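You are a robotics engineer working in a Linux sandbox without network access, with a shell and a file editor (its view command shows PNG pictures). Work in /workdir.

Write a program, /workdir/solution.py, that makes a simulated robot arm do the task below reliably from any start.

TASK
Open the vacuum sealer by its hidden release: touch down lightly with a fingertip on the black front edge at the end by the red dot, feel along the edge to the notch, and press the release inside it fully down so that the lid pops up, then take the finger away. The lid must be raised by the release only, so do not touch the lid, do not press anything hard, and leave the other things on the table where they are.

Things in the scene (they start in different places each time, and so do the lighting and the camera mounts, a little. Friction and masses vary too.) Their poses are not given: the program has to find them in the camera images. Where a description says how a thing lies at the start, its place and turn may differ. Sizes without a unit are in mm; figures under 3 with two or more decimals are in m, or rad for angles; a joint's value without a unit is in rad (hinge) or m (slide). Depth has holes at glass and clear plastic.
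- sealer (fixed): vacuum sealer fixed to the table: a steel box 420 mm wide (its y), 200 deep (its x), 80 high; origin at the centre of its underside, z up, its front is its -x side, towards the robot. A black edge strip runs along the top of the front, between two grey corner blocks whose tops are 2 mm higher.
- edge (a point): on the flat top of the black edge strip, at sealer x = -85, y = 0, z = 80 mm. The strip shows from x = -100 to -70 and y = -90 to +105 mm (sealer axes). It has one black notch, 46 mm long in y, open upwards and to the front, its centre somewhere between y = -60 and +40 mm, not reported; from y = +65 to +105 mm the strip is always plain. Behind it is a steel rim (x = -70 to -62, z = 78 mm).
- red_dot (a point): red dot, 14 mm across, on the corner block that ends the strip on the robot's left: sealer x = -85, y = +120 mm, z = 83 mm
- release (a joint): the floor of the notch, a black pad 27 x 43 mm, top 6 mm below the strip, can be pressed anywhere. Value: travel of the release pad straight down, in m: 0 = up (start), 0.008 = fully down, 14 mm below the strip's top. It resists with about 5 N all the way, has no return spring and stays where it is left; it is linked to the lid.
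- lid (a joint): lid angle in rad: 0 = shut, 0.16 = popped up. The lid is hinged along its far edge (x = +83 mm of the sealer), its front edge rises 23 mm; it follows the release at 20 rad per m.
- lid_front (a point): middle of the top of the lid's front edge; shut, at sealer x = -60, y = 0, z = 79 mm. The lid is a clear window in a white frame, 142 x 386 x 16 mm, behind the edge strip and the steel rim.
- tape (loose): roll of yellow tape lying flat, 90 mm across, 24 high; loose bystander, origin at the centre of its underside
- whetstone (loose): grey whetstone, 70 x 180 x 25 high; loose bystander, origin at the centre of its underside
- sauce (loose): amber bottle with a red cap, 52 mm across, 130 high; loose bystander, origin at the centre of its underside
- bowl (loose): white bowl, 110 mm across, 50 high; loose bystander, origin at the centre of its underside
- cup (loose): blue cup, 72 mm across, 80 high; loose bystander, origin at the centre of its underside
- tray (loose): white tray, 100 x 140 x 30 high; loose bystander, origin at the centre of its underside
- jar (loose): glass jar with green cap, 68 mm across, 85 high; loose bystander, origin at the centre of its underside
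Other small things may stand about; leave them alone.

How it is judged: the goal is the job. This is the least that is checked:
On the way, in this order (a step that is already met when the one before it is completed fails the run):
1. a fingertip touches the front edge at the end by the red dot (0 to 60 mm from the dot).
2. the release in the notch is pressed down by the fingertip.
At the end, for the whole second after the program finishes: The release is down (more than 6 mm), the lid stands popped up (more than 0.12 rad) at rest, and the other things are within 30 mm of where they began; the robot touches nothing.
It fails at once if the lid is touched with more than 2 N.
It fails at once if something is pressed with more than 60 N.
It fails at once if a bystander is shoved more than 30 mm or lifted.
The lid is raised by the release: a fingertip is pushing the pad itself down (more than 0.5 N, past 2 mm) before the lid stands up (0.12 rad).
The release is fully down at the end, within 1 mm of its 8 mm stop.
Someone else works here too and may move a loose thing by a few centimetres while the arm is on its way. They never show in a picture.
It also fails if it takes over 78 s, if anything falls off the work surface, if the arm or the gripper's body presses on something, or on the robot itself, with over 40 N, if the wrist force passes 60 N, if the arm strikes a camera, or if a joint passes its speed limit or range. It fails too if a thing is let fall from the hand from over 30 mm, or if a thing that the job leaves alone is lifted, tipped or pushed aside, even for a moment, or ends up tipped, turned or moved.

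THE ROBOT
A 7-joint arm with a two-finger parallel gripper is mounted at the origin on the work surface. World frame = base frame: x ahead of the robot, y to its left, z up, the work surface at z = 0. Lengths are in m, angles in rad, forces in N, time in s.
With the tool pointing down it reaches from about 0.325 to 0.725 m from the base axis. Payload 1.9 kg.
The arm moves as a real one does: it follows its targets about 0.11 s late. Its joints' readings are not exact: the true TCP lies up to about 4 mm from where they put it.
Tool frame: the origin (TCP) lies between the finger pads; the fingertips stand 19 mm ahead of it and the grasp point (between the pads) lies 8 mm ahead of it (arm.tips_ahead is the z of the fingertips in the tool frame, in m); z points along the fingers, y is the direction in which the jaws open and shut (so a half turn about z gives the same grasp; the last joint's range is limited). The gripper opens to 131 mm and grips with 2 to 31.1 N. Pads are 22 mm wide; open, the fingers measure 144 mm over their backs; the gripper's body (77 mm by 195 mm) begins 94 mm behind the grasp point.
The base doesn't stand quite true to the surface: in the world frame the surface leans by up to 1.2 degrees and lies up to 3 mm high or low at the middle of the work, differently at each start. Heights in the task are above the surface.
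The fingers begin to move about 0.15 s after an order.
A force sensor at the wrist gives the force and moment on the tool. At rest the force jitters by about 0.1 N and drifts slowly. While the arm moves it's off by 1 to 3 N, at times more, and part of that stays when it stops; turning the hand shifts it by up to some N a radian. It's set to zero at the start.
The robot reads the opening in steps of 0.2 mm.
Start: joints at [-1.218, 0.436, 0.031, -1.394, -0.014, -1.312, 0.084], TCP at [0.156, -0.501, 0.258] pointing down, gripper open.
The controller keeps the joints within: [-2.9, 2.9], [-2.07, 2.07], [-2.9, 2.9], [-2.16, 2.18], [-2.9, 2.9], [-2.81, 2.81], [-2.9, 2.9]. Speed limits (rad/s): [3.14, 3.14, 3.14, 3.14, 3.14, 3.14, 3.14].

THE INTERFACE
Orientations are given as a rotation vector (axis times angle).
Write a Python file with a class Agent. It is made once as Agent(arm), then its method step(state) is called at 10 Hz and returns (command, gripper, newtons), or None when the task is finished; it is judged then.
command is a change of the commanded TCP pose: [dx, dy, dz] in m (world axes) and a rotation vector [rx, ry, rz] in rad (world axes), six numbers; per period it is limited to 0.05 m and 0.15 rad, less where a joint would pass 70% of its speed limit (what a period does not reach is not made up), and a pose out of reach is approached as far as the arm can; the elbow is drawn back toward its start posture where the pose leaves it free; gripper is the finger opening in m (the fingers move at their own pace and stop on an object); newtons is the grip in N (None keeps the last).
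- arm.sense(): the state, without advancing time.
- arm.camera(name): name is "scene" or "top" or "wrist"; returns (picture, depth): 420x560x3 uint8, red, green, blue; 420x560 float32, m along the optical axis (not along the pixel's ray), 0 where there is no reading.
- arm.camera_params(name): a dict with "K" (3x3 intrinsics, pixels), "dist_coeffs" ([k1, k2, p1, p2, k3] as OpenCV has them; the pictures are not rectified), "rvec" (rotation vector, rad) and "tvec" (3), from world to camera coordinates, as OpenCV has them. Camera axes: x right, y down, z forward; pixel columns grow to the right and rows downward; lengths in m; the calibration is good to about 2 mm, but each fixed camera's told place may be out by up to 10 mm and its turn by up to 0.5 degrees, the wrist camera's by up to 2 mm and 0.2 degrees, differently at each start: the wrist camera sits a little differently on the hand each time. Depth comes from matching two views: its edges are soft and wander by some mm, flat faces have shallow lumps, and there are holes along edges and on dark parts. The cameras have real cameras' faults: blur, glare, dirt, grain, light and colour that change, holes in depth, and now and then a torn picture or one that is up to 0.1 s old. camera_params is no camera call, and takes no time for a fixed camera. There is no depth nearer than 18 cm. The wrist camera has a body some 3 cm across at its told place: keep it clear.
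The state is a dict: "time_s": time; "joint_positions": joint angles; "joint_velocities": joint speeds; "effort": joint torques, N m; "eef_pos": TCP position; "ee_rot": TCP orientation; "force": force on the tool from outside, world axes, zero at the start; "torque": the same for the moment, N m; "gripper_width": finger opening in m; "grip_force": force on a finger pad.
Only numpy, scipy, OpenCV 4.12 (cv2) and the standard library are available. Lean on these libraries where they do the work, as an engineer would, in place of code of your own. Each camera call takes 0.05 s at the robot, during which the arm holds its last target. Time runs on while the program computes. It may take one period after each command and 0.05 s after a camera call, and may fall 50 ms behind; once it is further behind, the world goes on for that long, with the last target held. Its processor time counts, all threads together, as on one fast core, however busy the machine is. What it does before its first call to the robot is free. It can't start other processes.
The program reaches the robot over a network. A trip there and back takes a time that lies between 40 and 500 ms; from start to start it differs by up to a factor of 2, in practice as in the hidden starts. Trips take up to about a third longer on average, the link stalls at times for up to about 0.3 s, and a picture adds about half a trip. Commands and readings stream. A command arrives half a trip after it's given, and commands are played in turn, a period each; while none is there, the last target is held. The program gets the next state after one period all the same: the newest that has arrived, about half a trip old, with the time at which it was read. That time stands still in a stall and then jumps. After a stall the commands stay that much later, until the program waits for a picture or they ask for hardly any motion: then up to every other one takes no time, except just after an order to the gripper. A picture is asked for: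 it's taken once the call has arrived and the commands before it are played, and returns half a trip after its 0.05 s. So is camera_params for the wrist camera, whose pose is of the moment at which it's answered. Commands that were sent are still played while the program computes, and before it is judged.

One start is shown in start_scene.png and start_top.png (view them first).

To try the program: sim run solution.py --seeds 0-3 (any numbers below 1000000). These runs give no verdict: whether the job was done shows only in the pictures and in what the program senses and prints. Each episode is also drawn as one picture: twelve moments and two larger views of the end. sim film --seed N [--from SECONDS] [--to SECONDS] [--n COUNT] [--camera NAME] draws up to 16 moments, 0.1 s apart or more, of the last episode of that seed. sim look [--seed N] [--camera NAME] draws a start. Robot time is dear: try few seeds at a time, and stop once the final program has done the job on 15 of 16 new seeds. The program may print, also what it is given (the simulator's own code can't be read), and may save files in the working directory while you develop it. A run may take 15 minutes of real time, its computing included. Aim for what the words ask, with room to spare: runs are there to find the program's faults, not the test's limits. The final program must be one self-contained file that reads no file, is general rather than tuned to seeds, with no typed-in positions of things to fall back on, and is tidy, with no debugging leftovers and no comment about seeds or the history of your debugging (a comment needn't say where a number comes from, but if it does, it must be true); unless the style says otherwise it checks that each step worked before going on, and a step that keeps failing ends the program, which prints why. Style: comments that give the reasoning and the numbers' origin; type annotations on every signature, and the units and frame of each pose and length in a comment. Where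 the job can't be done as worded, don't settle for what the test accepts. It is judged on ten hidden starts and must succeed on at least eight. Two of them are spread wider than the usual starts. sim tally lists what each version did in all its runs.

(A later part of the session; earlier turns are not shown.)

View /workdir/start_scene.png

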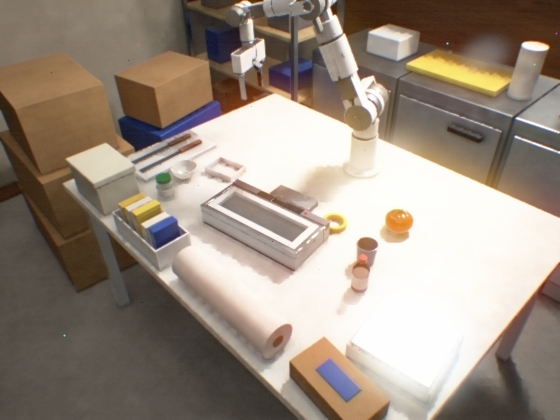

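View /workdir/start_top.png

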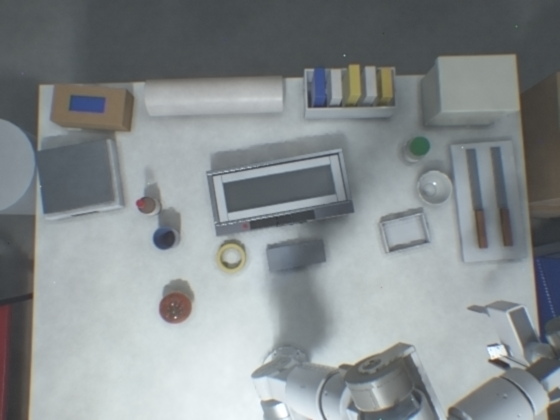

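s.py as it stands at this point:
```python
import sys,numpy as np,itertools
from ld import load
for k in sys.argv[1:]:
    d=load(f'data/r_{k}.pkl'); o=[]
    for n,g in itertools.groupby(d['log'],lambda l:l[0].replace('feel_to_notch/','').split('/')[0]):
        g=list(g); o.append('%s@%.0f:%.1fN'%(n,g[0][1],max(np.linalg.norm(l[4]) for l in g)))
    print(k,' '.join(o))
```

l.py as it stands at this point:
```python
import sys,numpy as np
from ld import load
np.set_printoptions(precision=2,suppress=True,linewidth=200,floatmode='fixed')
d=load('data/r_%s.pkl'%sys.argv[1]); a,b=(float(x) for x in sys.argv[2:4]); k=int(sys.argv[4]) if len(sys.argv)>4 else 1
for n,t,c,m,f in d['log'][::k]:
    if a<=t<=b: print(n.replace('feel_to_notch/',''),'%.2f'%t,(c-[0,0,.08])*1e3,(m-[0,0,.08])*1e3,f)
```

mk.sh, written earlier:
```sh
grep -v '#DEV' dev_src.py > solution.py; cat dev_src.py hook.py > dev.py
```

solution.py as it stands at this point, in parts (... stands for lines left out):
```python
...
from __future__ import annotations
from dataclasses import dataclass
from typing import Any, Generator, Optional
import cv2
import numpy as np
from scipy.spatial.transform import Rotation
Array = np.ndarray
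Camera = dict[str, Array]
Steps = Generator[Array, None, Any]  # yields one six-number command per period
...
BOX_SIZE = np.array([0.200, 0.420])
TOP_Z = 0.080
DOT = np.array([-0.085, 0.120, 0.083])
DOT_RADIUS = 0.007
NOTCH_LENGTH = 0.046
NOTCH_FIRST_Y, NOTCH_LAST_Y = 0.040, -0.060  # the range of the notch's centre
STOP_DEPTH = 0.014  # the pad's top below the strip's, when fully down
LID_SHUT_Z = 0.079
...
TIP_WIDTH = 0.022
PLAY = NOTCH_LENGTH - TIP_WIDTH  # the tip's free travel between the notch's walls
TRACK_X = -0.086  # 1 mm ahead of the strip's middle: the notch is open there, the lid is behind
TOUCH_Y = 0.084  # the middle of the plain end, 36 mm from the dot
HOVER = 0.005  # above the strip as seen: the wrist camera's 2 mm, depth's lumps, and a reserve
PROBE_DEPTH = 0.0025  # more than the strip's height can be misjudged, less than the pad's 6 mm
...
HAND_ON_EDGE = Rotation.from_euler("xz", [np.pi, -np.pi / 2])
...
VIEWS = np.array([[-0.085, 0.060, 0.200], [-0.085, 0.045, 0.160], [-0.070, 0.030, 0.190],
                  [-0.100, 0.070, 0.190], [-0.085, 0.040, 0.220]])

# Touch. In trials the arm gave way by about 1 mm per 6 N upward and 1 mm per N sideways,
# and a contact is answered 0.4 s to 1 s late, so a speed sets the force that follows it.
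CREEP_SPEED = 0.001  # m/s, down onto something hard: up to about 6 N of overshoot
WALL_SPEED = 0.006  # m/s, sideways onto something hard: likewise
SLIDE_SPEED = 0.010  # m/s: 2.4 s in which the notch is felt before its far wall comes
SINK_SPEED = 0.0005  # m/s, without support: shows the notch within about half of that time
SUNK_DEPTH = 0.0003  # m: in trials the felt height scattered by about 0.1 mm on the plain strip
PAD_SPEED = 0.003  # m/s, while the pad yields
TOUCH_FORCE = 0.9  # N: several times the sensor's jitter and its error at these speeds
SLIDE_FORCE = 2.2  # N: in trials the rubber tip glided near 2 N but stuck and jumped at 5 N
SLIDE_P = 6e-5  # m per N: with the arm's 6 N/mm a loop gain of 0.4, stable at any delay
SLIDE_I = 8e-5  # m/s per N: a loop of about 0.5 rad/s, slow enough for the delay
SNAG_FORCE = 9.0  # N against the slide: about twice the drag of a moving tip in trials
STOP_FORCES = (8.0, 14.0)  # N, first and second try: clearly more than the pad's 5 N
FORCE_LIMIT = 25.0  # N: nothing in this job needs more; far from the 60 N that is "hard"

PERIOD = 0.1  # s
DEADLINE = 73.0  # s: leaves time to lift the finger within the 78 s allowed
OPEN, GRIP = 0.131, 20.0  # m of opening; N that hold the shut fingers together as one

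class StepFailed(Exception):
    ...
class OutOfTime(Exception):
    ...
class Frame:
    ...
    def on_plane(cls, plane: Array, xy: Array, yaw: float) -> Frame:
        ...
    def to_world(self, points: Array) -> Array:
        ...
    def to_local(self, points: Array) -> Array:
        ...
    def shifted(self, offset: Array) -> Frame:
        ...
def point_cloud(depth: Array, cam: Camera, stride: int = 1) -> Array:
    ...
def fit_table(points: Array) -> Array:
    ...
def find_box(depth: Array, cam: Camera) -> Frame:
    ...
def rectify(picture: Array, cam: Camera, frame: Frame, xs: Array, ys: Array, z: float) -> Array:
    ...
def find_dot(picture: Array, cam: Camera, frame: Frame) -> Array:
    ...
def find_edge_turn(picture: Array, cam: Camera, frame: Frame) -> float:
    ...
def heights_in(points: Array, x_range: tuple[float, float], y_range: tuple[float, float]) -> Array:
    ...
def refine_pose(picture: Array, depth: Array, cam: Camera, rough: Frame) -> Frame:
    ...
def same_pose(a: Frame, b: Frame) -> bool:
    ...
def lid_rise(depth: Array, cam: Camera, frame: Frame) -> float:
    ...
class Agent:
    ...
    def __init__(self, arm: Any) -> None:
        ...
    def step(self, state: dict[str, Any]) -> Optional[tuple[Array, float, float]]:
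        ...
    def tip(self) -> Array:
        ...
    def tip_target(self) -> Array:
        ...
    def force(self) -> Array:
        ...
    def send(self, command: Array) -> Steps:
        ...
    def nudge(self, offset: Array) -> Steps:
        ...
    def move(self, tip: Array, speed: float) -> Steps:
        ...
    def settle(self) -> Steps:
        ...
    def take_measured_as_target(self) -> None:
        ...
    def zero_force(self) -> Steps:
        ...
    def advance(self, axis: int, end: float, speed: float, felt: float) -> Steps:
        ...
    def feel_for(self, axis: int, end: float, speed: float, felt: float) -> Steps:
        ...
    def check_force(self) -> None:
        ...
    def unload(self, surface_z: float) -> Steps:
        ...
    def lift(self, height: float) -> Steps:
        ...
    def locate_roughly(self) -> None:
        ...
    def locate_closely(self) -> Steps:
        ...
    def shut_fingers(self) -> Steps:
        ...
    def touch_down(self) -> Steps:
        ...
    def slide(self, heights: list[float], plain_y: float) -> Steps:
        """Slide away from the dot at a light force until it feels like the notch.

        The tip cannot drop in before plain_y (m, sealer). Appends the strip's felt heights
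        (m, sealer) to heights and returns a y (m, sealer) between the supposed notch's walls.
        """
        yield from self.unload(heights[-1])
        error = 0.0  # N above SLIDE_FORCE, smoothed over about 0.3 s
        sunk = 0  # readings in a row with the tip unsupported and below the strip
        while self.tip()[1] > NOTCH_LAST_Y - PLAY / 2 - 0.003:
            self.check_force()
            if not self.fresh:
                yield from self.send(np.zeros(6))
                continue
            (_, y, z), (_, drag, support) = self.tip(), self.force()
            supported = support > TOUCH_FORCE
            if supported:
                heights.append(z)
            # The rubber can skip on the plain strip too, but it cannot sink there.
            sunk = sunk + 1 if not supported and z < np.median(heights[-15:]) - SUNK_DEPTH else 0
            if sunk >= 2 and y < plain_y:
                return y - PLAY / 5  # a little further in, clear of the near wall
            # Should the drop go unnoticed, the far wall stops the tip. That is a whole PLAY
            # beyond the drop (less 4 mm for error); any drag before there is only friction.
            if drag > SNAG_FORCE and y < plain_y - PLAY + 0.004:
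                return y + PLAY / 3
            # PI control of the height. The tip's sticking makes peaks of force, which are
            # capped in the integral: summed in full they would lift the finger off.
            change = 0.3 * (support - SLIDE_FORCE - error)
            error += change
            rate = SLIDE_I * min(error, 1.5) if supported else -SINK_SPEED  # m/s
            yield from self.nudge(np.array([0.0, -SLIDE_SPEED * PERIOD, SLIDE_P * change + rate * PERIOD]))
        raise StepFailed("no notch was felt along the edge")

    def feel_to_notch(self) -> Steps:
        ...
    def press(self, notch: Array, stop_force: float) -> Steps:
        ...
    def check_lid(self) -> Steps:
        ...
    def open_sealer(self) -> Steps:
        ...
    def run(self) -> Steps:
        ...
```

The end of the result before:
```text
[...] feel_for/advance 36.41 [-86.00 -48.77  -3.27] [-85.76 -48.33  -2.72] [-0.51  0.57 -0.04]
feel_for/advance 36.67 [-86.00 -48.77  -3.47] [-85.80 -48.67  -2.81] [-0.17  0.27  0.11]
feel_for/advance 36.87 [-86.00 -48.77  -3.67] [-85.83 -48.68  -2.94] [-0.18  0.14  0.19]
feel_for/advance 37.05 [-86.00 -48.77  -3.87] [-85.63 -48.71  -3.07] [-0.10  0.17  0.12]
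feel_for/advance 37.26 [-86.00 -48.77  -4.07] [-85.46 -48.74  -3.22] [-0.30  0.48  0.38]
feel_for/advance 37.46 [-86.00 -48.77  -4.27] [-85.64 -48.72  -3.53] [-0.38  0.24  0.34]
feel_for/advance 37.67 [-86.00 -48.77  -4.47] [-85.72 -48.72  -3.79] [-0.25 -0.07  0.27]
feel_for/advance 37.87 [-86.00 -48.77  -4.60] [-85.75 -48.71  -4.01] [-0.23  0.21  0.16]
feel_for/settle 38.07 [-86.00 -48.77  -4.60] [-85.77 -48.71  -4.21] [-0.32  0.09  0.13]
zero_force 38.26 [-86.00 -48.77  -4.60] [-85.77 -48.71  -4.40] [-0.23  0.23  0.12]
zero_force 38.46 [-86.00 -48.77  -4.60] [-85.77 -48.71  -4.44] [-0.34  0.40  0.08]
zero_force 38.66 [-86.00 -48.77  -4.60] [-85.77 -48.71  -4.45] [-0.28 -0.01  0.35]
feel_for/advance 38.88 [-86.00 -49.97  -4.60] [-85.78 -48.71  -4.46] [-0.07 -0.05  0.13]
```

```bash
cd /workdir; python3 - <<'E'
s=open('dev_src.py').read()
def rep(a,b):
    global s
    assert s.count(a)==1,a
    s=s.replace(a,b)
rep('''        sunk = 0  # readings in a row with the tip unsupported and below the strip
''','''        afloat, sunk = 0, 0  # readings in a row without support; and also below the strip
''')
rep('''            # The rubber can skip on''','''            afloat = 0 if supported else afloat + 1
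            # The rubber can skip on''')
rep('''            yield from self.nudge(np.array([0.0, -SLIDE_SPEED * PERIOD, SLIDE_P * change + rate * PERIOD]))
''','''            # Half speed over what may be the notch gives the tip time to sink into it.
            speed = SLIDE_SPEED / 2 if afloat >= 3 and y < plain_y else SLIDE_SPEED
            yield from self.nudge(np.array([0.0, -speed * PERIOD, SLIDE_P * change + rate * PERIOD]))
''')
rep("SLIDE_FORCE = 2.2 ","SLIDE_FORCE = 1.8 ")
rep("about twice the drag of a moving tip in trials","well above the 2 to 5 N of a gliding tip in trials")
rep("m/s, without support: shows the notch within about half of that time","m/s, without support: a drop shows after about 1 s")
open('dev_src.py','w').write(s)
E
sh mk.sh; sim run solution.py --seeds 200-207 | grep -v drawn
```

```text
seed 200: ran (48.73 s, 0.26 s of it while the program computed)
  peaks (forces smoothed over 0.04 s; joint_speed as a share of its limit): {'wrist_N': 10.0, 'joint_speed': 0.29}
  printed:
    touched the edge 36 mm from the dot
    felt the notch 125 mm from the dot
    pressed to 13.9 mm below the edge with 9.4 N
    the lid stands 21 mm up
    done: the sealer is open
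seed 201: ran (50.49 s, 0.33 s of it while the program computed)
  peaks (forces smoothed over 0.04 s; joint_speed as a share of its limit): {'wrist_N': 9.68, 'joint_speed': 0.26}
  printed:
    touched the edge 36 mm from the dot
    felt the notch 129 mm from the dot
    pressed to 13.9 mm below the edge with 9.3 N
    the lid stands 21 mm up
    done: the sealer is open
seed 202: ran (63.3 s, 0.29 s of it while the program computed)
  peaks (forces smoothed over 0.04 s; joint_speed as a share of its limit): {'wrist_N': 14.82, 'joint_speed': 0.25}
  printed:
    touched the edge 36 mm from the dot
    no notch 79 mm from the dot; sliding on
    no notch 92 mm from the dot; sliding on
    felt the notch 138 mm from the dot
    pressed to 13.9 mm below the edge with 9.3 N
    the lid stands 21 mm up
    done: the sealer is open
seed 203: ran (44.68 s, 0.37 s of it while the program computed)
  peaks (forces smoothed over 0.04 s; joint_speed as a share of its limit): {'wrist_N': 9.77, 'joint_speed': 0.29}
  printed:
    touched the edge 36 mm from the dot
    felt the notch 95 mm from the dot
    pressed to 14.0 mm below the edge with 9.4 N
    the lid stands 21 mm up
    done: the sealer is open
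seed 204: ran (53.72 s, 0.29 s of it while the program computed)
  peaks (forces smoothed over 0.04 s; joint_speed as a share of its limit): {'wrist_N': 9.61, 'joint_speed': 0.28}
  printed:
    touched the edge 36 mm from the dot
    felt the notch 161 mm from the dot
    pressed to 13.8 mm below the edge with 9.5 N
    the lid stands 22 mm up
    done: the sealer is open
seed 205: ran (57.01 s, 0.24 s of it while the program computed)
  peaks (forces smoothed over 0.04 s; joint_speed as a share of its limit): {'wrist_N': 9.36, 'joint_speed': 0.27}
  printed:
    touched the edge 36 mm from the dot
    felt the notch 166 mm from the dot
    pressed to 13.9 mm below the edge with 9.0 N
    the lid stands 22 mm up
    done: the sealer is open
seed 206: ran (57.66 s, 0.39 s of it while the program computed)
  peaks (forces smoothed over 0.04 s; joint_speed as a share of its limit): {'wrist_N': 12.14, 'joint_speed': 0.29}
  printed:
    touched the edge 36 mm from the dot
    no notch 88 mm from the dot; sliding on
    felt the notch 170 mm from the dot
    pressed to 13.9 mm below the edge with 9.9 N
    the lid stands 22 mm up
    done: the sealer is open
seed 207: ran (51.06 s, 0.28 s of it while the program computed)
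  peaks (forces smoothed over 0.04 s; joint_speed as a share of its limit): {'wrist_N': 11.14, 'joint_speed': 0.26}
  printed:
    touched the edge 36 mm from the dot
    felt the notch 131 mm from the dot
    pressed to 13.9 mm below the edge with 9.2 N
    the lid stands 21 mm up
    done: the sealer is open
8 run
```

```bash
cd /workdir; sim run dev.py --seeds 202 | grep -v 'tops\|dot 0'; k=$(ls -t data | head -1 | tr -dc 0-9); python3 s.py $k; python3 l.py $k 19 46 2 | cut -c1-110
```

```text
seed 202: ran (63.3 s, 0.29 s of it while the program computed)
  peaks (forces smoothed over 0.04 s; joint_speed as a share of its limit): {'wrist_N': 14.82, 'joint_speed': 0.25}
  printed:
    box 0.7184313535690308 [0.635 0.005] 0.07853981633974483
    touched the edge 36 mm from the dot
    no notch 79 mm from the dot; sliding on
    no notch 92 mm from the dot; sliding on
    felt the notch 138 mm from the dot
    pressed to 13.9 mm below the edge with 9.3 N
    the lid stands 21 mm up
    done: the sealer is open
    log 127 [0.637 0.013 0.001] [ 3.5 -0.2  0.5]
seed 202 drawn, picture: /workdir/pics/film_31_202.png
1 run
127 locate_closely@0:2.3N shut_fingers@7:0.4N touch_down@9:5.8N slide@20:12.8N move@28:14.1N slide@29:14.6N move@34:13.7N feel_for@36:2.4N slide@38:9.5N move@43:0.6N feel_for@44:0.8N zero_force@46:0.3N feel_for@47:0.9N press@50:10.0N check_lid@59:9.7N @61:0.5N
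touch_down/feel_for/advance 19.01 [-86.00  84.00  -1.90] [-85.83  84.05  -1.19] [-0.08  0.02  0.56]
touch_down/settle 19.19 [-86.00  84.00  -1.90] [-85.83  84.05  -1.21] [-0.25  0.22  1.37]
touch_down/settle 19.41 [-86.00  84.00  -1.90] [-85.82  84.05  -1.23] [-0.94  0.08  3.16]
touch_down/settle 19.59 [-86.00  84.00  -1.90] [-85.82  84.05  -1.24] [-1.43  0.37  4.35]
touch_down/settle 19.79 [-86.00  84.00  -1.90] [-85.82  84.05  -1.25] [-1.45  0.01  5.42]
touch_down/settle 20.01 [-86.00  84.00  -1.90] [-85.82  84.05  -1.25] [-1.69  0.25  5.57]
touch_down/settle 20.18 [-86.00  84.00  -1.90] [-85.82  84.04  -1.25] [-1.79  0.22  5.43]
slide/unload 20.40 [-86.00  84.00  -0.20] [-85.82  84.05  -1.25] [-1.64  0.35  5.62]
slide/unload 20.61 [-86.00  84.00  -0.20] [-85.82  84.04  -1.25] [-1.72  0.35  5.31]
slide/unload 20.82 [-86.00  84.00  -0.20] [-85.83  84.05  -1.25] [-0.89  0.32  4.83]
slide/unload 21.01 [-86.00  84.00  -0.20] [-85.83  84.05  -1.21] [0.19 0.19 2.02]
slide 21.20 [-86.00  83.00  -0.99] [-86.36  83.99  -1.14] [ 0.20 -0.42 -0.28]
slide 21.42 [-86.00  81.00  -1.13] [-86.14  84.06  -0.55] [ 0.13  0.17 -0.06]
slide 21.61 [-86.00  79.00  -1.25] [-85.90  84.10  -0.51] [ 0.29 -0.26 -0.15]
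slide 21.81 [-86.00  77.00  -1.37] [-85.37  82.10  -0.48] [ 0.16 -0.16 -0.31]
slide 22.02 [-86.00  75.00  -1.48] [-85.65  79.76  -0.87] [-0.13  0.00 -0.29]
slide 22.19 [-86.00  73.00  -1.57] [-85.74  77.93  -1.08] [ 0.36  0.40 -0.31]
slide 22.38 [-86.00  71.00  -1.66] [-85.66  76.39  -1.17] [0.16 0.68 0.34]
slide 22.61 [-86.00  69.00  -1.68] [-85.53  75.39  -1.18] [0.34 1.76 1.47]
slide 22.82 [-86.00  67.00  -1.74] [-85.28  72.18  -1.13] [ 0.69  1.49 -0.19]
slide 23.00 [-86.00  65.00  -1.76] [-85.35  68.89  -1.18] [0.82 0.12 2.96]
slide 23.21 [-86.00  63.00  -1.65] [-85.36  68.49  -1.19] [0.35 3.25 4.37]
slide 23.38 [-86.00  61.00  -1.57] [-85.36  68.42  -1.19] [0.05 4.97 5.70]
slide 23.61 [-86.00  59.00  -1.47] [-85.36  68.33  -1.19] [0.02 6.19 6.16]
slide 23.78 [-86.00  57.00  -1.41] [-85.36  68.25  -1.18] [-0.25  7.91  6.42]
slide 24.02 [-86.00  55.00  -1.23] [-85.23  61.10  -1.21] [ 0.77  4.76 11.83]
slide 24.19 [-86.00  53.00  -1.40] [-85.46  57.42  -1.11] [1.08 1.77 1.85]
slide 24.39 [-86.00  51.00  -1.39] [-85.46  57.30  -1.15] [0.82 3.46 4.91]
slide 24.61 [-86.00  49.00  -1.37] [-85.46  57.20  -1.14] [0.49 5.61 4.90]
slide 24.77 [-86.00  47.00  -1.31] [-85.46  57.13  -1.14] [0.48 6.95 5.84]
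slide 25.00 [-86.00  45.00  -1.23] [-85.46  55.51  -1.15] [0.12 7.95 7.74]
slide 25.21 [-86.00  43.00  -1.33] [-85.67  47.80  -1.08] [0.93 3.26 2.67]
slide 25.42 [-86.00  41.00  -1.35] [-85.79  46.26  -1.10] [0.18 2.76 4.02]
slide 25.62 [-86.00  39.00  -1.26] [-85.79  46.18  -1.11] [0.01 4.88 6.01]
slide 25.77 [-86.00  37.00  -1.18] [-85.79  46.11  -1.11] [-0.06  5.93  6.56]
slide 26.01 [-86.00  35.00  -1.11] [-85.78  46.01  -1.10] [-0.60  7.61  7.09]
slide 26.20 [-86.00  33.00  -1.08] [-85.73  45.28  -1.09] [-0.17  7.24  6.39]
slide 26.42 [-86.00  31.00  -1.26] [-85.72  36.58  -1.00] [ 0.89 -0.28  0.68]
slide 26.61 [-86.00  29.00  -1.40] [-86.07  33.19  -1.01] [0.71 1.62 1.23]
slide 26.78 [-86.00  27.00  -1.31] [-86.07  32.83  -1.04] [0.08 3.21 4.17]
slide 27.02 [-86.00  25.00  -1.22] [-86.06  32.74  -1.05] [-0.43  5.34  6.00]
slide 27.22 [-86.00  23.00  -1.13] [-86.07  32.65  -1.05] [-0.40  6.92  6.89]
slide 27.38 [-86.00  21.00  -1.05] [-86.06  32.58  -1.06] [-0.79  8.21  7.84]
move 27.58 [-85.99  21.55  -1.05] [-86.06  32.49  -1.05] [-1.23  9.90  9.09]
move 27.81 [-85.97  23.03  -1.05] [-85.87  30.64  -1.04] [-0.83  9.01  8.24]
move 27.98 [-85.94  25.22  -1.05] [-85.69  27.22  -1.04] [0.42 5.15 7.71]
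move 28.20 [-85.92  27.87  -1.05] [-86.15  20.66  -1.03] [0.89 1.59 5.67]
move 28.41 [-85.91  30.76  -1.05] [-86.24  20.68  -0.97] [ 1.08 -1.13  1.48]
move 28.60 [-85.92  33.65  -1.05] [-86.51  23.25  -0.99] [ 0.33 -2.47  1.97]
move 28.82 [-85.94  36.30  -1.05] [-86.39  27.70  -1.02] [ 0.26 -2.90  1.90]
move 28.98 [-85.97  38.49  -1.05] [-86.16  31.01  -1.03] [ 0.54 -3.78  2.95]
move 29.19 [-85.99  39.97  -1.05] [-85.92  34.43  -1.04] [-0.22 -3.43  2.66]
move 29.41 [-86.00  40.52  -1.05] [-85.79  37.32  -1.06] [ 0.23 -3.53  2.82]
slide/unload 29.61 [-86.00  40.52  -0.06] [-85.78  39.23  -1.07] [ 0.01 -3.55  2.90]
slide/unload 29.82 [-86.00  40.52  -0.06] [-85.78  40.31  -1.07] [ 0.20 -3.57  3.16]
slide/unload 30.00 [-86.00  40.52  -0.06] [-85.97  43.10  -1.03] [ 0.39 -1.43  0.91]
slide 30.19 [-86.00  39.52  -0.85] [-86.33  43.89  -0.97] [ 0.27 -0.09 -0.40]
slide 30.41 [-86.00  37.52  -0.99] [-86.00  42.24  -0.31] [-0.03 -0.14 -0.06]
slide 30.60 [-86.00  35.52  -1.11] [-85.89  41.17  -0.20] [ 0.16 -0.29 -0.25]
slide 30.82 [-86.00  34.52  -1.22] [-85.42  38.60  -0.11] [ 0.22  0.36 -0.34]
slide 31.01 [-86.00  33.52  -1.33] [-85.52  36.62  -0.53] [ 0.20  0.08 -0.54]
slide 31.21 [-86.00  32.52  -1.44] [-85.73  35.05  -0.93] [ 0.30 -0.08 -0.33]
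slide 31.39 [-86.00  31.52  -1.52] [-85.69  34.45  -1.01] [0.04 0.29 0.33]
slide 31.61 [-86.00  29.52  -1.50] [-85.66  34.24  -1.02] [-0.40  1.93  1.54]
slide 31.80 [-86.00  27.52  -1.45] [-85.62  34.00  -1.03] [-0.58  3.16  2.80]
slide 32.01 [-86.00  25.52  -1.37] [-85.44  33.06  -1.04] [-0.62  5.14  3.98]
slide 32.14 [-86.00  23.52  -1.32] [-85.12  29.96  -1.03] [0.36 4.57 3.85]
slide 32.40 [-86.00  21.52  -1.43] [-85.16  24.20  -0.97] [0.85 0.18 0.27]
slide 32.62 [-86.00  19.52  -1.43] [-85.48  22.14  -0.99] [0.69 1.06 2.55]
slide 32.81 [-86.00  17.52  -1.36] [-85.47  22.08  -1.01] [1.13 1.87 4.19]
slide 32.99 [-86.00  15.52  -1.27] [-85.47  22.01  -1.02] [1.08 3.47 5.31]
slide 33.21 [-86.00  13.52  -1.18] [-85.47  21.92  -1.02] [0.74 5.28 6.57]
slide 33.42 [-86.00  11.52  -1.09] [-85.48  21.84  -1.02] [0.74 6.63 7.61]
slide 33.61 [-86.00   9.52  -1.01] [-85.48  21.75  -1.01] [0.40 8.38 8.24]
slide 33.81 [-86.00   7.52  -0.94] [-85.47  21.65  -1.00] [0.10 9.64 8.85]
slide 34.02 [-86.00   5.52  -0.88] [-85.47  21.50  -0.99] [-0.30 11.33  9.18]
move 34.21 [-85.99   6.01  -0.88] [-85.44  15.81  -1.02] [ 0.81  3.79 10.42]
move 34.40 [-85.97   7.35  -0.88] [-86.14   7.42  -1.02] [0.98 2.68 7.28]
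move 34.60 [-85.93   9.36  -0.88] [-86.17   7.08  -0.98] [0.74 3.64 4.73]
move 34.79 [-85.91  11.87  -0.88] [-86.16   7.08  -0.98] [0.55 3.74 4.70]
move 34.98 [-85.89  14.70  -0.88] [-86.17   7.16  -0.96] [0.64 2.94 3.77]
move 35.20 [-85.88  17.66  -0.88] [-86.17   7.30  -0.93] [ 0.93 -0.56  2.12]
move 35.38 [-85.89  20.58  -0.88] [-86.37   8.49  -0.94] [ 0.47 -3.18  2.47]
move 35.58 [-85.92  23.27  -0.88] [-86.36  12.64  -0.97] [ 0.32 -3.73  2.94]
move 35.81 [-85.95  25.55  -0.88] [-85.89  18.95  -0.98] [ 0.25 -2.85  2.10]
move 36.01 [-85.98  27.25  -0.88] [-85.68  22.69  -0.98] [ 0.30 -2.37  1.94]
move 36.21 [-86.00  28.19  -0.88] [-85.73  25.34  -0.99] [ 0.34 -2.22  1.65]
feel_for/advance 36.40 [-86.00  28.31  -0.98] [-85.83  27.28  -0.99] [ 0.37 -1.89  1.49]
feel_for/advance 36.60 [-86.00  28.31  -1.18] [-85.89  28.58  -1.00] [ 0.18 -1.71  1.31]
feel_for/advance 36.80 [-86.00  28.31  -1.38] [-85.90  29.09  -1.00] [ 0.23 -1.30  0.96]
feel_for/advance 37.00 [-86.00  28.31  -1.58] [-85.90  29.08  -1.00] [ 0.00 -0.80  0.94]
feel_for/advance 37.20 [-86.00  28.31  -1.78] [-85.90  29.08  -1.00] [-0.07 -0.61  1.21]
feel_for/advance 37.41 [-86.00  28.31  -1.98] [-85.90  29.07  -1.01] [-0.52 -0.01  1.74]
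slide/unload 37.60 [-86.00  28.31  -0.01] [-85.90  29.06  -1.02] [-0.81  0.41  2.84]
slide/unload 37.82 [-86.00  28.31  -0.01] [-85.89  29.06  -1.05] [-2.00  0.72  5.14]
slide/unload 38.00 [-86.00  28.31  -0.01] [-85.90  29.07  -1.02] [-0.54  0.88  3.23]
slide/unload 38.21 [-86.00  28.31  -0.01] [-85.90  29.05  -1.00] [0.43 0.78 0.63]
slide 38.42 [-86.00  27.31  -0.79] [-86.26  27.61  -0.63] [ 0.34  0.15 -0.18]
slide 38.61 [-86.00  25.81  -0.94] [-85.96  27.65  -0.07] [ 0.22 -0.19 -0.25]
slide 38.81 [-86.00  24.81  -1.06] [-85.84  27.65  -0.04] [ 0.26  0.10 -0.13]
slide 38.99 [-86.00  23.81  -1.17] [-85.50  26.00  -0.01] [ 0.34  0.28 -0.34]
slide 39.21 [-86.00  22.81  -1.28] [-85.50  25.09  -0.45] [ 0.21  0.09 -0.53]
slide 39.41 [-86.00  21.81  -1.39] [-85.69  24.19  -0.83] [ 0.05  0.02 -0.37]
slide 39.59 [-86.00  20.81  -1.48] [-85.73  23.59  -0.96] [ 0.23  0.85 -0.00]
slide 39.81 [-86.00  19.31  -1.50] [-85.68  23.29  -0.98] [-0.11  1.57  1.41]
slide 40.00 [-86.00  17.31  -1.44] [-85.68  23.24  -0.99] [-0.40  3.04  3.02]
slide 40.22 [-86.00  15.31  -1.35] [-85.67  23.17  -1.01] [-1.34  5.33  4.88]
slide 40.41 [-86.00  13.31  -1.26] [-85.40  21.96  -1.00] [-0.43  5.08  4.45]
slide 40.59 [-86.00  11.31  -1.25] [-84.97  18.34  -0.97] [-0.34  4.28  3.07]
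slide 40.82 [-86.00   9.31  -1.23] [-85.23  11.76  -0.96] [0.83 1.90 5.11]
slide 41.01 [-86.00   7.31  -1.26] [-85.37  11.27  -0.96] [1.06 1.87 3.00]
slide 41.21 [-86.00   5.31  -1.21] [-85.37  11.20  -0.98] [1.46 3.37 4.01]
slide 41.39 [-86.00   3.31  -1.14] [-85.36  11.11  -0.99] [1.58 5.68 5.14]
slide 41.62 [-86.00   1.31  -1.10] [-85.47  10.13  -0.98] [0.86 5.84 4.22]
slide 41.80 [-86.00  -0.69  -1.02] [-85.74   7.75  -1.01] [1.19 5.82 6.03]
slide 41.99 [-86.00  -2.69  -0.98] [-85.77   7.18  -1.01] [0.71 6.82 5.79]
slide 42.21 [-86.00  -4.69  -0.94] [-85.89   5.10  -1.02] [0.60 5.99 6.12]
slide 42.41 [-86.00  -6.69  -0.93] [-85.98   3.27  -1.03] [0.40 7.40 5.15]
slide 42.61 [-86.00  -8.69  -0.92] [-86.09   0.96  -1.06] [0.33 6.92 5.12]
slide 42.80 [-86.00 -10.69  -0.89] [-86.21  -1.31  -1.11] [0.17 6.18 5.59]
slide 42.99 [-86.00 -12.69  -0.90] [-86.39  -4.22  -1.26] [0.57 5.20 4.43]
slide 43.21 [-86.00 -14.69  -1.08] [-88.35 -13.55  -2.37] [-0.04 -0.42 -0.32]
move 43.39 [-86.00 -15.91  -1.08] [-87.48 -13.22  -2.03] [ 0.38 -0.36 -0.28]
move 43.61 [-86.00 -17.13  -1.08] [-86.43 -14.10  -1.48] [ 0.20 -0.13 -0.35]
feel_for/advance 43.80 [-86.00 -17.13  -1.28] [-86.07 -15.19  -1.17] [ 0.36  0.20 -0.27]
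feel_for/advance 44.01 [-86.00 -17.13  -1.48] [-85.89 -16.75  -0.99] [ 0.39 -0.12 -0.31]
feel_for/advance 44.22 [-86.00 -17.13  -1.68] [-85.82 -17.05  -0.98] [ 0.19 -0.19 -0.29]
feel_for/advance 44.39 [-86.00 -17.13  -1.88] [-85.66 -17.02  -0.97] [ 0.01 -0.16 -0.40]
feel_for/advance 44.60 [-86.00 -17.13  -2.08] [-85.49 -17.03  -0.98] [ 0.11 -0.09 -0.49]
feel_for/advance 44.81 [-86.00 -17.13  -2.28] [-85.39 -17.04  -1.15] [-0.00 -0.06 -0.27]
feel_for/advance 44.99 [-86.00 -17.13  -2.48] [-85.60 -17.02  -1.64] [ 0.12 -0.18 -0.31]
feel_for/advance 45.19 [-86.00 -17.13  -2.68] [-85.76 -17.00  -2.00] [ 0.29 -0.15 -0.11]
feel_for/advance 45.40 [-86.00 -17.13  -2.88] [-85.80 -17.03  -2.25] [ 0.14  0.02 -0.27]
feel_for/advance 45.61 [-86.00 -17.13  -3.08] [-85.82 -17.06  -2.47] [ 0.17 -0.10 -0.47]
feel_for/advance 45.81 [-86.00 -17.13  -3.28] [-85.83 -17.07  -2.67] [ 0.12 -0.11 -0.29]
feel_for/advance 46.00 [-86.00 -17.13  -3.48] [-85.83 -17.07  -2.86] [ 0.41  0.16 -0.66]
```

```bash
cd /workdir; python3 - <<'E'
s=open('dev_src.py').read()
def rep(a,b):
    global s
    assert s.count(a)==1,a
    s=s.replace(a,b)
rep('''            if drag > SNAG_FORCE and y < plain_y - PLAY + 0.004:
''','''            # A tip that is still level with the strip is more likely just sticking.
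            low = z < np.median(heights[-40:]) - 2 / 3 * SUNK_DEPTH
            if drag > (SNAG_FORCE if low else STUCK_FORCE) and y < plain_y - PLAY + 0.004:
''')
rep("STOP_FORCES = ","STUCK_FORCE = 15.0  # N against the slide: sticking rubber let go by about 12 N in trials\nSTOP_FORCES = ")
open('dev_src.py','w').write(s)
E
sh mk.sh; sim run solution.py --seeds 202 | grep -v drawn;  sim run solution.py --seeds 300-307 | grep -v drawn
```

```text
seed 202: ran (51.09 s, 0.29 s of it while the program computed)
  peaks (forces smoothed over 0.04 s; joint_speed as a share of its limit): {'wrist_N': 14.27, 'joint_speed': 0.25}
  printed:
    touched the edge 36 mm from the dot
    felt the notch 138 mm from the dot
    pressed to 13.9 mm below the edge with 9.4 N
    the lid stands 21 mm up
    done: the sealer is open
1 run
seed 300: ran (45.22 s, 0.4 s of it while the program computed)
  peaks (forces smoothed over 0.04 s; joint_speed as a share of its limit): {'wrist_N': 12.16, 'joint_speed': 0.3}
  printed:
    touched the edge 36 mm from the dot
    felt the notch 98 mm from the dot
    pressed to 13.9 mm below the edge with 9.3 N
    the lid stands 21 mm up
    done: the sealer is open
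seed 301: ran (47.84 s, 0.23 s of it while the program computed)
  peaks (forces smoothed over 0.04 s; joint_speed as a share of its limit): {'wrist_N': 11.43, 'joint_speed': 0.25}
  printed:
    touched the edge 36 mm from the dot
    felt the notch 108 mm from the dot
    pressed to 14.0 mm below the edge with 9.4 N
    the lid stands 21 mm up
    done: the sealer is open
seed 302: ran (54.3 s, 0.31 s of it while the program computed)
  peaks (forces smoothed over 0.04 s; joint_speed as a share of its limit): {'wrist_N': 10.47, 'joint_speed': 0.28}
  printed:
    touched the edge 36 mm from the dot
    felt the notch 158 mm from the dot
    pressed to 13.9 mm below the edge with 10.3 N
    the lid stands 22 mm up
    done: the sealer is open
seed 303: ran (52.89 s, 0.45 s of it while the program computed)
  peaks (forces smoothed over 0.04 s; joint_speed as a share of its limit): {'wrist_N': 11.98, 'joint_speed': 0.3}
  printed:
    touched the edge 36 mm from the dot
    felt the notch 170 mm from the dot
    pressed to 14.0 mm below the edge with 9.9 N
    the lid stands 21 mm up
    done: the sealer is open
seed 304: ran (47.62 s, 0.42 s of it while the program computed)
  peaks (forces smoothed over 0.04 s; joint_speed as a share of its limit): {'wrist_N': 10.45, 'joint_speed': 0.28}
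  printed:
    touched the edge 36 mm from the dot
    felt the notch 100 mm from the dot
    pressed to 14.0 mm below the edge with 10.2 N
    the lid stands 21 mm up
    done: the sealer is open
seed 305: ran (50.88 s, 0.27 s of it while the program computed)
  peaks (forces smoothed over 0.04 s; joint_speed as a share of its limit): {'wrist_N': 10.56, 'joint_speed': 0.28}
  printed:
    touched the edge 36 mm from the dot
    felt the notch 119 mm from the dot
    pressed to 13.9 mm below the edge with 10.2 N
    the lid stands 22 mm up
    done: the sealer is open
seed 306: ran (45.41 s, 0.32 s of it while the program computed)
  peaks (forces smoothed over 0.04 s; joint_speed as a share of its limit): {'wrist_N': 12.07, 'joint_speed': 0.24}
  printed:
    touched the edge 36 mm from the dot
    felt the notch 97 mm from the dot
    pressed to 13.9 mm below the edge with 9.1 N
    the lid stands 21 mm up
    done: the sealer is open
seed 307: ran (53.42 s, 0.38 s of it while the program computed)
  peaks (forces smoothed over 0.04 s; joint_speed as a share of its limit): {'wrist_N': 11.91, 'joint_speed': 0.25}
  printed:
    touched the edge 36 mm from the dot
    felt the notch 168 mm from the dot
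    pressed to 14.0 mm below the edge with 9.4 N
    the lid stands 21 mm up
    done: the sealer is open
8 run
```

```bash
cd /workdir; sim run solution.py --seeds 308-315 | grep -v 'touched the edge 36'; sim tally; sim film --seed 315 --from 14 --to 52 --n 12 --camera wrist; grep -n "DEV\|seed" solution.py
```

```text
seed 308: ran (56.88 s, 0.4 s of it while the program computed)
  peaks (forces smoothed over 0.04 s; joint_speed as a share of its limit): {'wrist_N': 11.0, 'joint_speed': 0.28}
  printed:
    felt the notch 171 mm from the dot
    pressed to 14.0 mm below the edge with 10.9 N
    the lid stands 22 mm up
    done: the sealer is open
seed 309: ran (50.37 s, 0.42 s of it while the program computed)
  peaks (forces smoothed over 0.04 s; joint_speed as a share of its limit): {'wrist_N': 12.88, 'joint_speed': 0.27}
  printed:
    felt the notch 117 mm from the dot
    pressed to 13.9 mm below the edge with 9.7 N
    the lid stands 21 mm up
    done: the sealer is open
seed 310: ran (51.41 s, 0.28 s of it while the program computed)
  peaks (forces smoothed over 0.04 s; joint_speed as a share of its limit): {'wrist_N': 16.37, 'joint_speed': 0.27}
  printed:
    felt the notch 156 mm from the dot
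    pressed to 14.0 mm below the edge with 9.1 N
    the lid stands 22 mm up
    done: the sealer is open
seed 311: ran (45.58 s, 0.38 s of it while the program computed)
  peaks (forces smoothed over 0.04 s; joint_speed as a share of its limit): {'wrist_N': 9.84, 'joint_speed': 0.26}
  printed:
    felt the notch 101 mm from the dot
    pressed to 14.0 mm below the edge with 9.3 N
    the lid stands 21 mm up
    done: the sealer is open
seed 312: ran (54.03 s, 0.28 s of it while the program computed)
  peaks (forces smoothed over 0.04 s; joint_speed as a share of its limit): {'wrist_N': 10.05, 'joint_speed': 0.31}
  printed:
    felt the notch 155 mm from the dot
    pressed to 14.0 mm below the edge with 9.5 N
    the lid stands 21 mm up
    done: the sealer is open
seed 313: ran (55.88 s, 0.28 s of it while the program computed)
  peaks (forces smoothed over 0.04 s; joint_speed as a share of its limit): {'wrist_N': 10.92, 'joint_speed': 0.29}
  printed:
    felt the notch 147 mm from the dot
    pressed to 13.9 mm below the edge with 10.6 N
    the lid stands 22 mm up
    done: the sealer is open
seed 314: ran (55.83 s, 0.21 s of it while the program computed)
  peaks (forces smoothed over 0.04 s; joint_speed as a share of its limit): {'wrist_N': 10.53, 'joint_speed': 0.26}
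  printed:
    felt the notch 153 mm from the dot
    pressed to 13.9 mm below the edge with 10.0 N
    the lid stands 22 mm up
    done: the sealer is open
seed 315: ran (47.23 s, 0.23 s of it while the program computed)
  peaks (forces smoothed over 0.04 s; joint_speed as a share of its limit): {'wrist_N': 10.08, 'joint_speed': 0.27}
  printed:
    felt the notch 111 mm from the dot
    pressed to 13.9 mm below the edge with 9.8 N
    the lid stands 21 mm up
    done: the sealer is open
seed 308 drawn, picture: /workdir/pics/film_48_308.png
seed 309 drawn, picture: /workdir/pics/film_48_309.png
seed 310 drawn, picture: /workdir/pics/film_48_310.png
seed 311 drawn, picture: /workdir/pics/film_48_311.png
seed 312 drawn, picture: /workdir/pics/film_48_312.png
seed 313 drawn, picture: /workdir/pics/film_48_313.png
seed 314 drawn, picture: /workdir/pics/film_48_314.png
seed 315 drawn, picture: /workdir/pics/film_48_315.png
8 run
version 1, probe.py: 1 runs, on seeds 1; peak wrist force 0 N, highest fall 0 mm, largest shift of a thing to be left alone 0 mm
version 2, probe.py: 2 runs, on seeds 1-2; peak wrist force 1 N, highest fall 0 mm, largest shift of a thing to be left alone 0 mm
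version 3, probe.py: 1 runs, on seeds 4; peak wrist force 18 N, highest fall 0 mm, largest shift of a thing to be left alone 0 mm
version 4, dev.py: 2 runs, on seeds 4-5; peak wrist force 10 N, highest fall 0 mm, largest shift of a thing to be left alone 0 mm
version 5, dev.py: 4 runs, on seeds 10-13; peak wrist force 16 N, highest fall 0 mm, largest shift of a thing to be left alone 0 mm
version 6, dev.py: 2 runs, on seeds 10-11; peak wrist force 11 N, highest fall 0 mm, largest shift of a thing to be left alone 0 mm
version 7, solution.py: 8 runs, on seeds 100-107; peak wrist force 14 N, highest fall 0 mm, largest shift of a thing to be left alone 0 mm
version 8, dev.py: 1 runs, on seeds 106; peak wrist force 14 N, highest fall 0 mm, largest shift of a thing to be left alone 0 mm
version 9, dev.py: 1 runs, on seeds 106; peak wrist force 13 N, highest fall 0 mm, largest shift of a thing to be left alone 0 mm
version 10, solution.py: 8 runs, on seeds 200-207; peak wrist force 15 N, highest fall 0 mm, largest shift of a thing to be left alone 0 mm
version 11, dev.py: 1 runs, on seeds 202; peak wrist force 15 N, highest fall 0 mm, largest shift of a thing to be left alone 0 mm
version 12, solution.py as it stands: 17 runs, on seeds 202,300-315; peak wrist force 16 N, highest fall 0 mm, largest shift of a thing to be left alone 0 mm
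picture: /workdir/pics/part_0_315.png
```

View /workdir/pics/part_0_315.png

```bash
cd /workdir; rm -rf probe.py exp.py vis.py v.py t.py l.py s.py ld.py hook.py dev.py dev_src.py mk.sh m.png m2.png data __pycache__; ls; sed -n '/^# Touch/,/^PERIOD/p;/def slide/,/def press/p' solution.py
```

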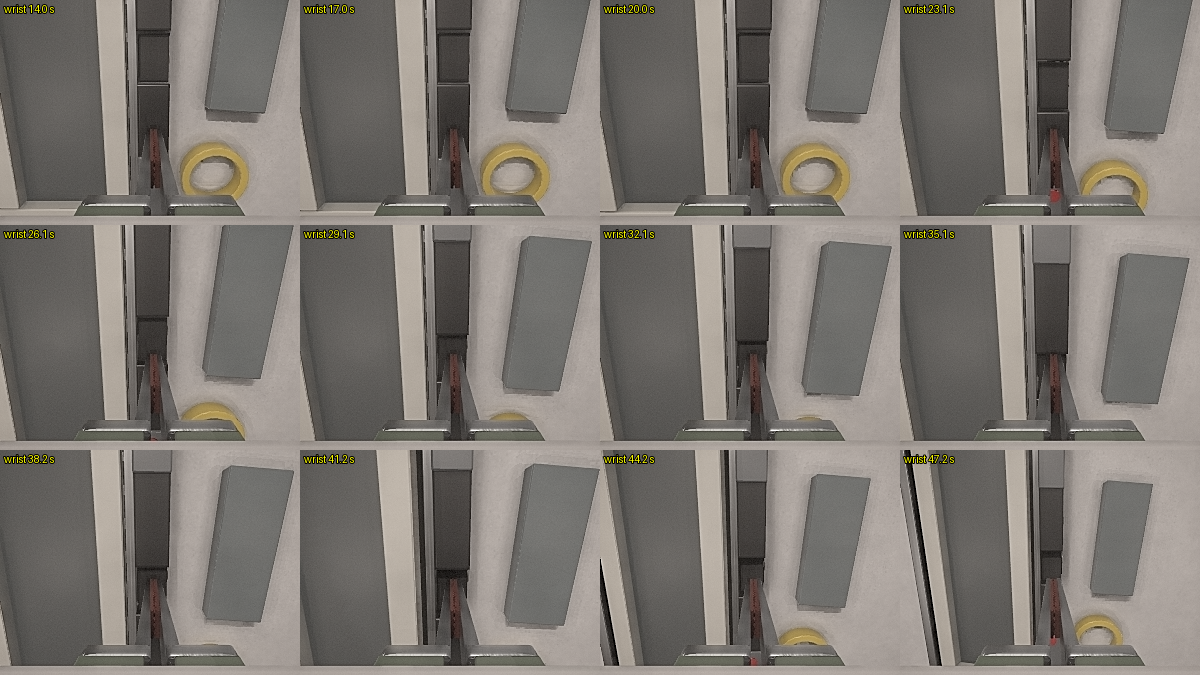

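```text
pics
solution.py
start_scene.png
start_top.png
# Touch. In trials the arm gave way by about 1 mm per 6 N upward and 1 mm per N sideways,
# and a contact is answered 0.4 s to 1 s late, so a speed sets the force that follows it.
CREEP_SPEED = 0.001  # m/s, down onto something hard: up to about 6 N of overshoot
WALL_SPEED = 0.006  # m/s, sideways onto something hard: likewise
SLIDE_SPEED = 0.010  # m/s: 2.4 s in which the notch is felt before its far wall comes
SINK_SPEED = 0.0005  # m/s, without support: a drop shows after about 1 s
SUNK_DEPTH = 0.0003  # m: in trials the felt height scattered by about 0.1 mm on the plain strip
PAD_SPEED = 0.003  # m/s, while the pad yields
TOUCH_FORCE = 0.9  # N: several times the sensor's jitter and its error at these speeds
SLIDE_FORCE = 1.8  # N: in trials the rubber tip glided near 2 N but stuck and jumped at 5 N
SLIDE_P = 6e-5  # m per N: with the arm's 6 N/mm a loop gain of 0.4, stable at any delay
SLIDE_I = 8e-5  # m/s per N: a loop of about 0.5 rad/s, slow enough for the delay
SNAG_FORCE = 9.0  # N against the slide: well above the 2 to 5 N of a gliding tip in trials
STUCK_FORCE = 15.0  # N against the slide: sticking rubber let go by about 12 N in trials
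STOP_FORCES = (8.0, 14.0)  # N, first and second try: clearly more than the pad's 5 N
FORCE_LIMIT = 25.0  # N: nothing in this job needs more; far from the 60 N that is "hard"

PERIOD = 0.1  # s
    def slide(self, heights: list[float], plain_y: float) -> Steps:
        """Slide away from the dot at a light force until it feels like the notch.

        The tip cannot drop in before plain_y (m, sealer). Appends the strip's felt heights
        (m, sealer) to heights and returns a y (m, sealer) between the supposed notch's walls.
        """
        yield from self.unload(heights[-1])
        error = 0.0  # N above SLIDE_FORCE, smoothed over about 0.3 s
        afloat, sunk = 0, 0  # readings in a row without support; and also below the strip
        while self.tip()[1] > NOTCH_LAST_Y - PLAY / 2 - 0.003:
            self.check_force()
            if not self.fresh:
                yield from self.send(np.zeros(6))
                continue
            (_, y, z), (_, drag, support) = self.tip(), self.force()
            supported = support > TOUCH_FORCE
            if supported:
                heights.append(z)
            afloat = 0 if supported else afloat + 1
            # The rubber can skip on the plain strip too, but it cannot sink there.
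            sunk = sunk + 1 if not supported and z < np.median(heights[-15:]) - SUNK_DEPTH else 0
            if sunk >= 2 and y < plain_y:
                return y - PLAY / 5  # a little further in, clear of the near wall
            # Should the drop go unnoticed, the far wall stops the tip. That is a whole PLAY
            # beyond the drop (less 4 mm for error); any drag before there is only friction.
            # A tip that is still level with the strip is more likely just sticking.
            low = z < np.median(heights[-40:]) - 2 / 3 * SUNK_DEPTH
            if drag > (SNAG_FORCE if low else STUCK_FORCE) and y < plain_y - PLAY + 0.004:
                return y + PLAY / 3
            # PI control of the height. The tip's sticking makes peaks of force, which are
            # capped in the integral: summed in full they would lift the finger off.
            change = 0.3 * (support - SLIDE_FORCE - error)
            error += change
            rate = SLIDE_I * min(error, 1.5) if supported else -SINK_SPEED  # m/s
            # Half speed over what may be the notch gives the tip time to sink into it.
            speed = SLIDE_SPEED / 2 if afloat >= 3 and y < plain_y else SLIDE_SPEED
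            yield from self.nudge(np.array([0.0, -speed * PERIOD, SLIDE_P * change + rate * PERIOD]))
        raise StepFailed("no notch was felt along the edge")

    def feel_to_notch(self) -> Steps:
        """Feel from the dot to the notch; returns its middle at the strip's level (m, sealer)."""
        heights = [(yield from self.touch_down())]
        y = NOTCH_FIRST_Y + PLAY / 2 + 0.004  # the first possible drop, with 4 mm for the pose
        while True:  # each probe lies beyond the last, and slide fails at the strip's end
            y = yield from self.slide(heights, y)
            strip_z = float(np.median(heights[-25:]))  # the last 25 mm or so
            yield from self.move(np.array([TRACK_X, y, self.tip_target()[2]]), SLIDE_SPEED)
            # In the notch the finger can go on down; on the strip it meets the surface again.
            contact = yield from self.feel_for(2, strip_z - PROBE_DEPTH, CREEP_SPEED, SLIDE_FORCE)
            if contact is None:
                break
            print(f"no notch {1e3 * (DOT[1] - y):.0f} mm from the dot; sliding on")
            heights = [float(contact[2])]
        # The far wall proves the notch, and places it better than a late loss of force does.
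        yield from self.zero_force()
        wall = yield from self.feel_for(1, y - PLAY - 0.006, WALL_SPEED, 1.5 * TOUCH_FORCE)
        if wall is None:
            raise StepFailed("the gap in the edge has no far wall, so it is not the notch")
        print(f"felt the notch {1e3 * (DOT[1] - wall[1] - PLAY / 2):.0f} mm from the dot")
        return np.array([TRACK_X, wall[1] + PLAY / 2, strip_z])

    def press(self, notch: Array, stop_force: float) -> Steps:
```

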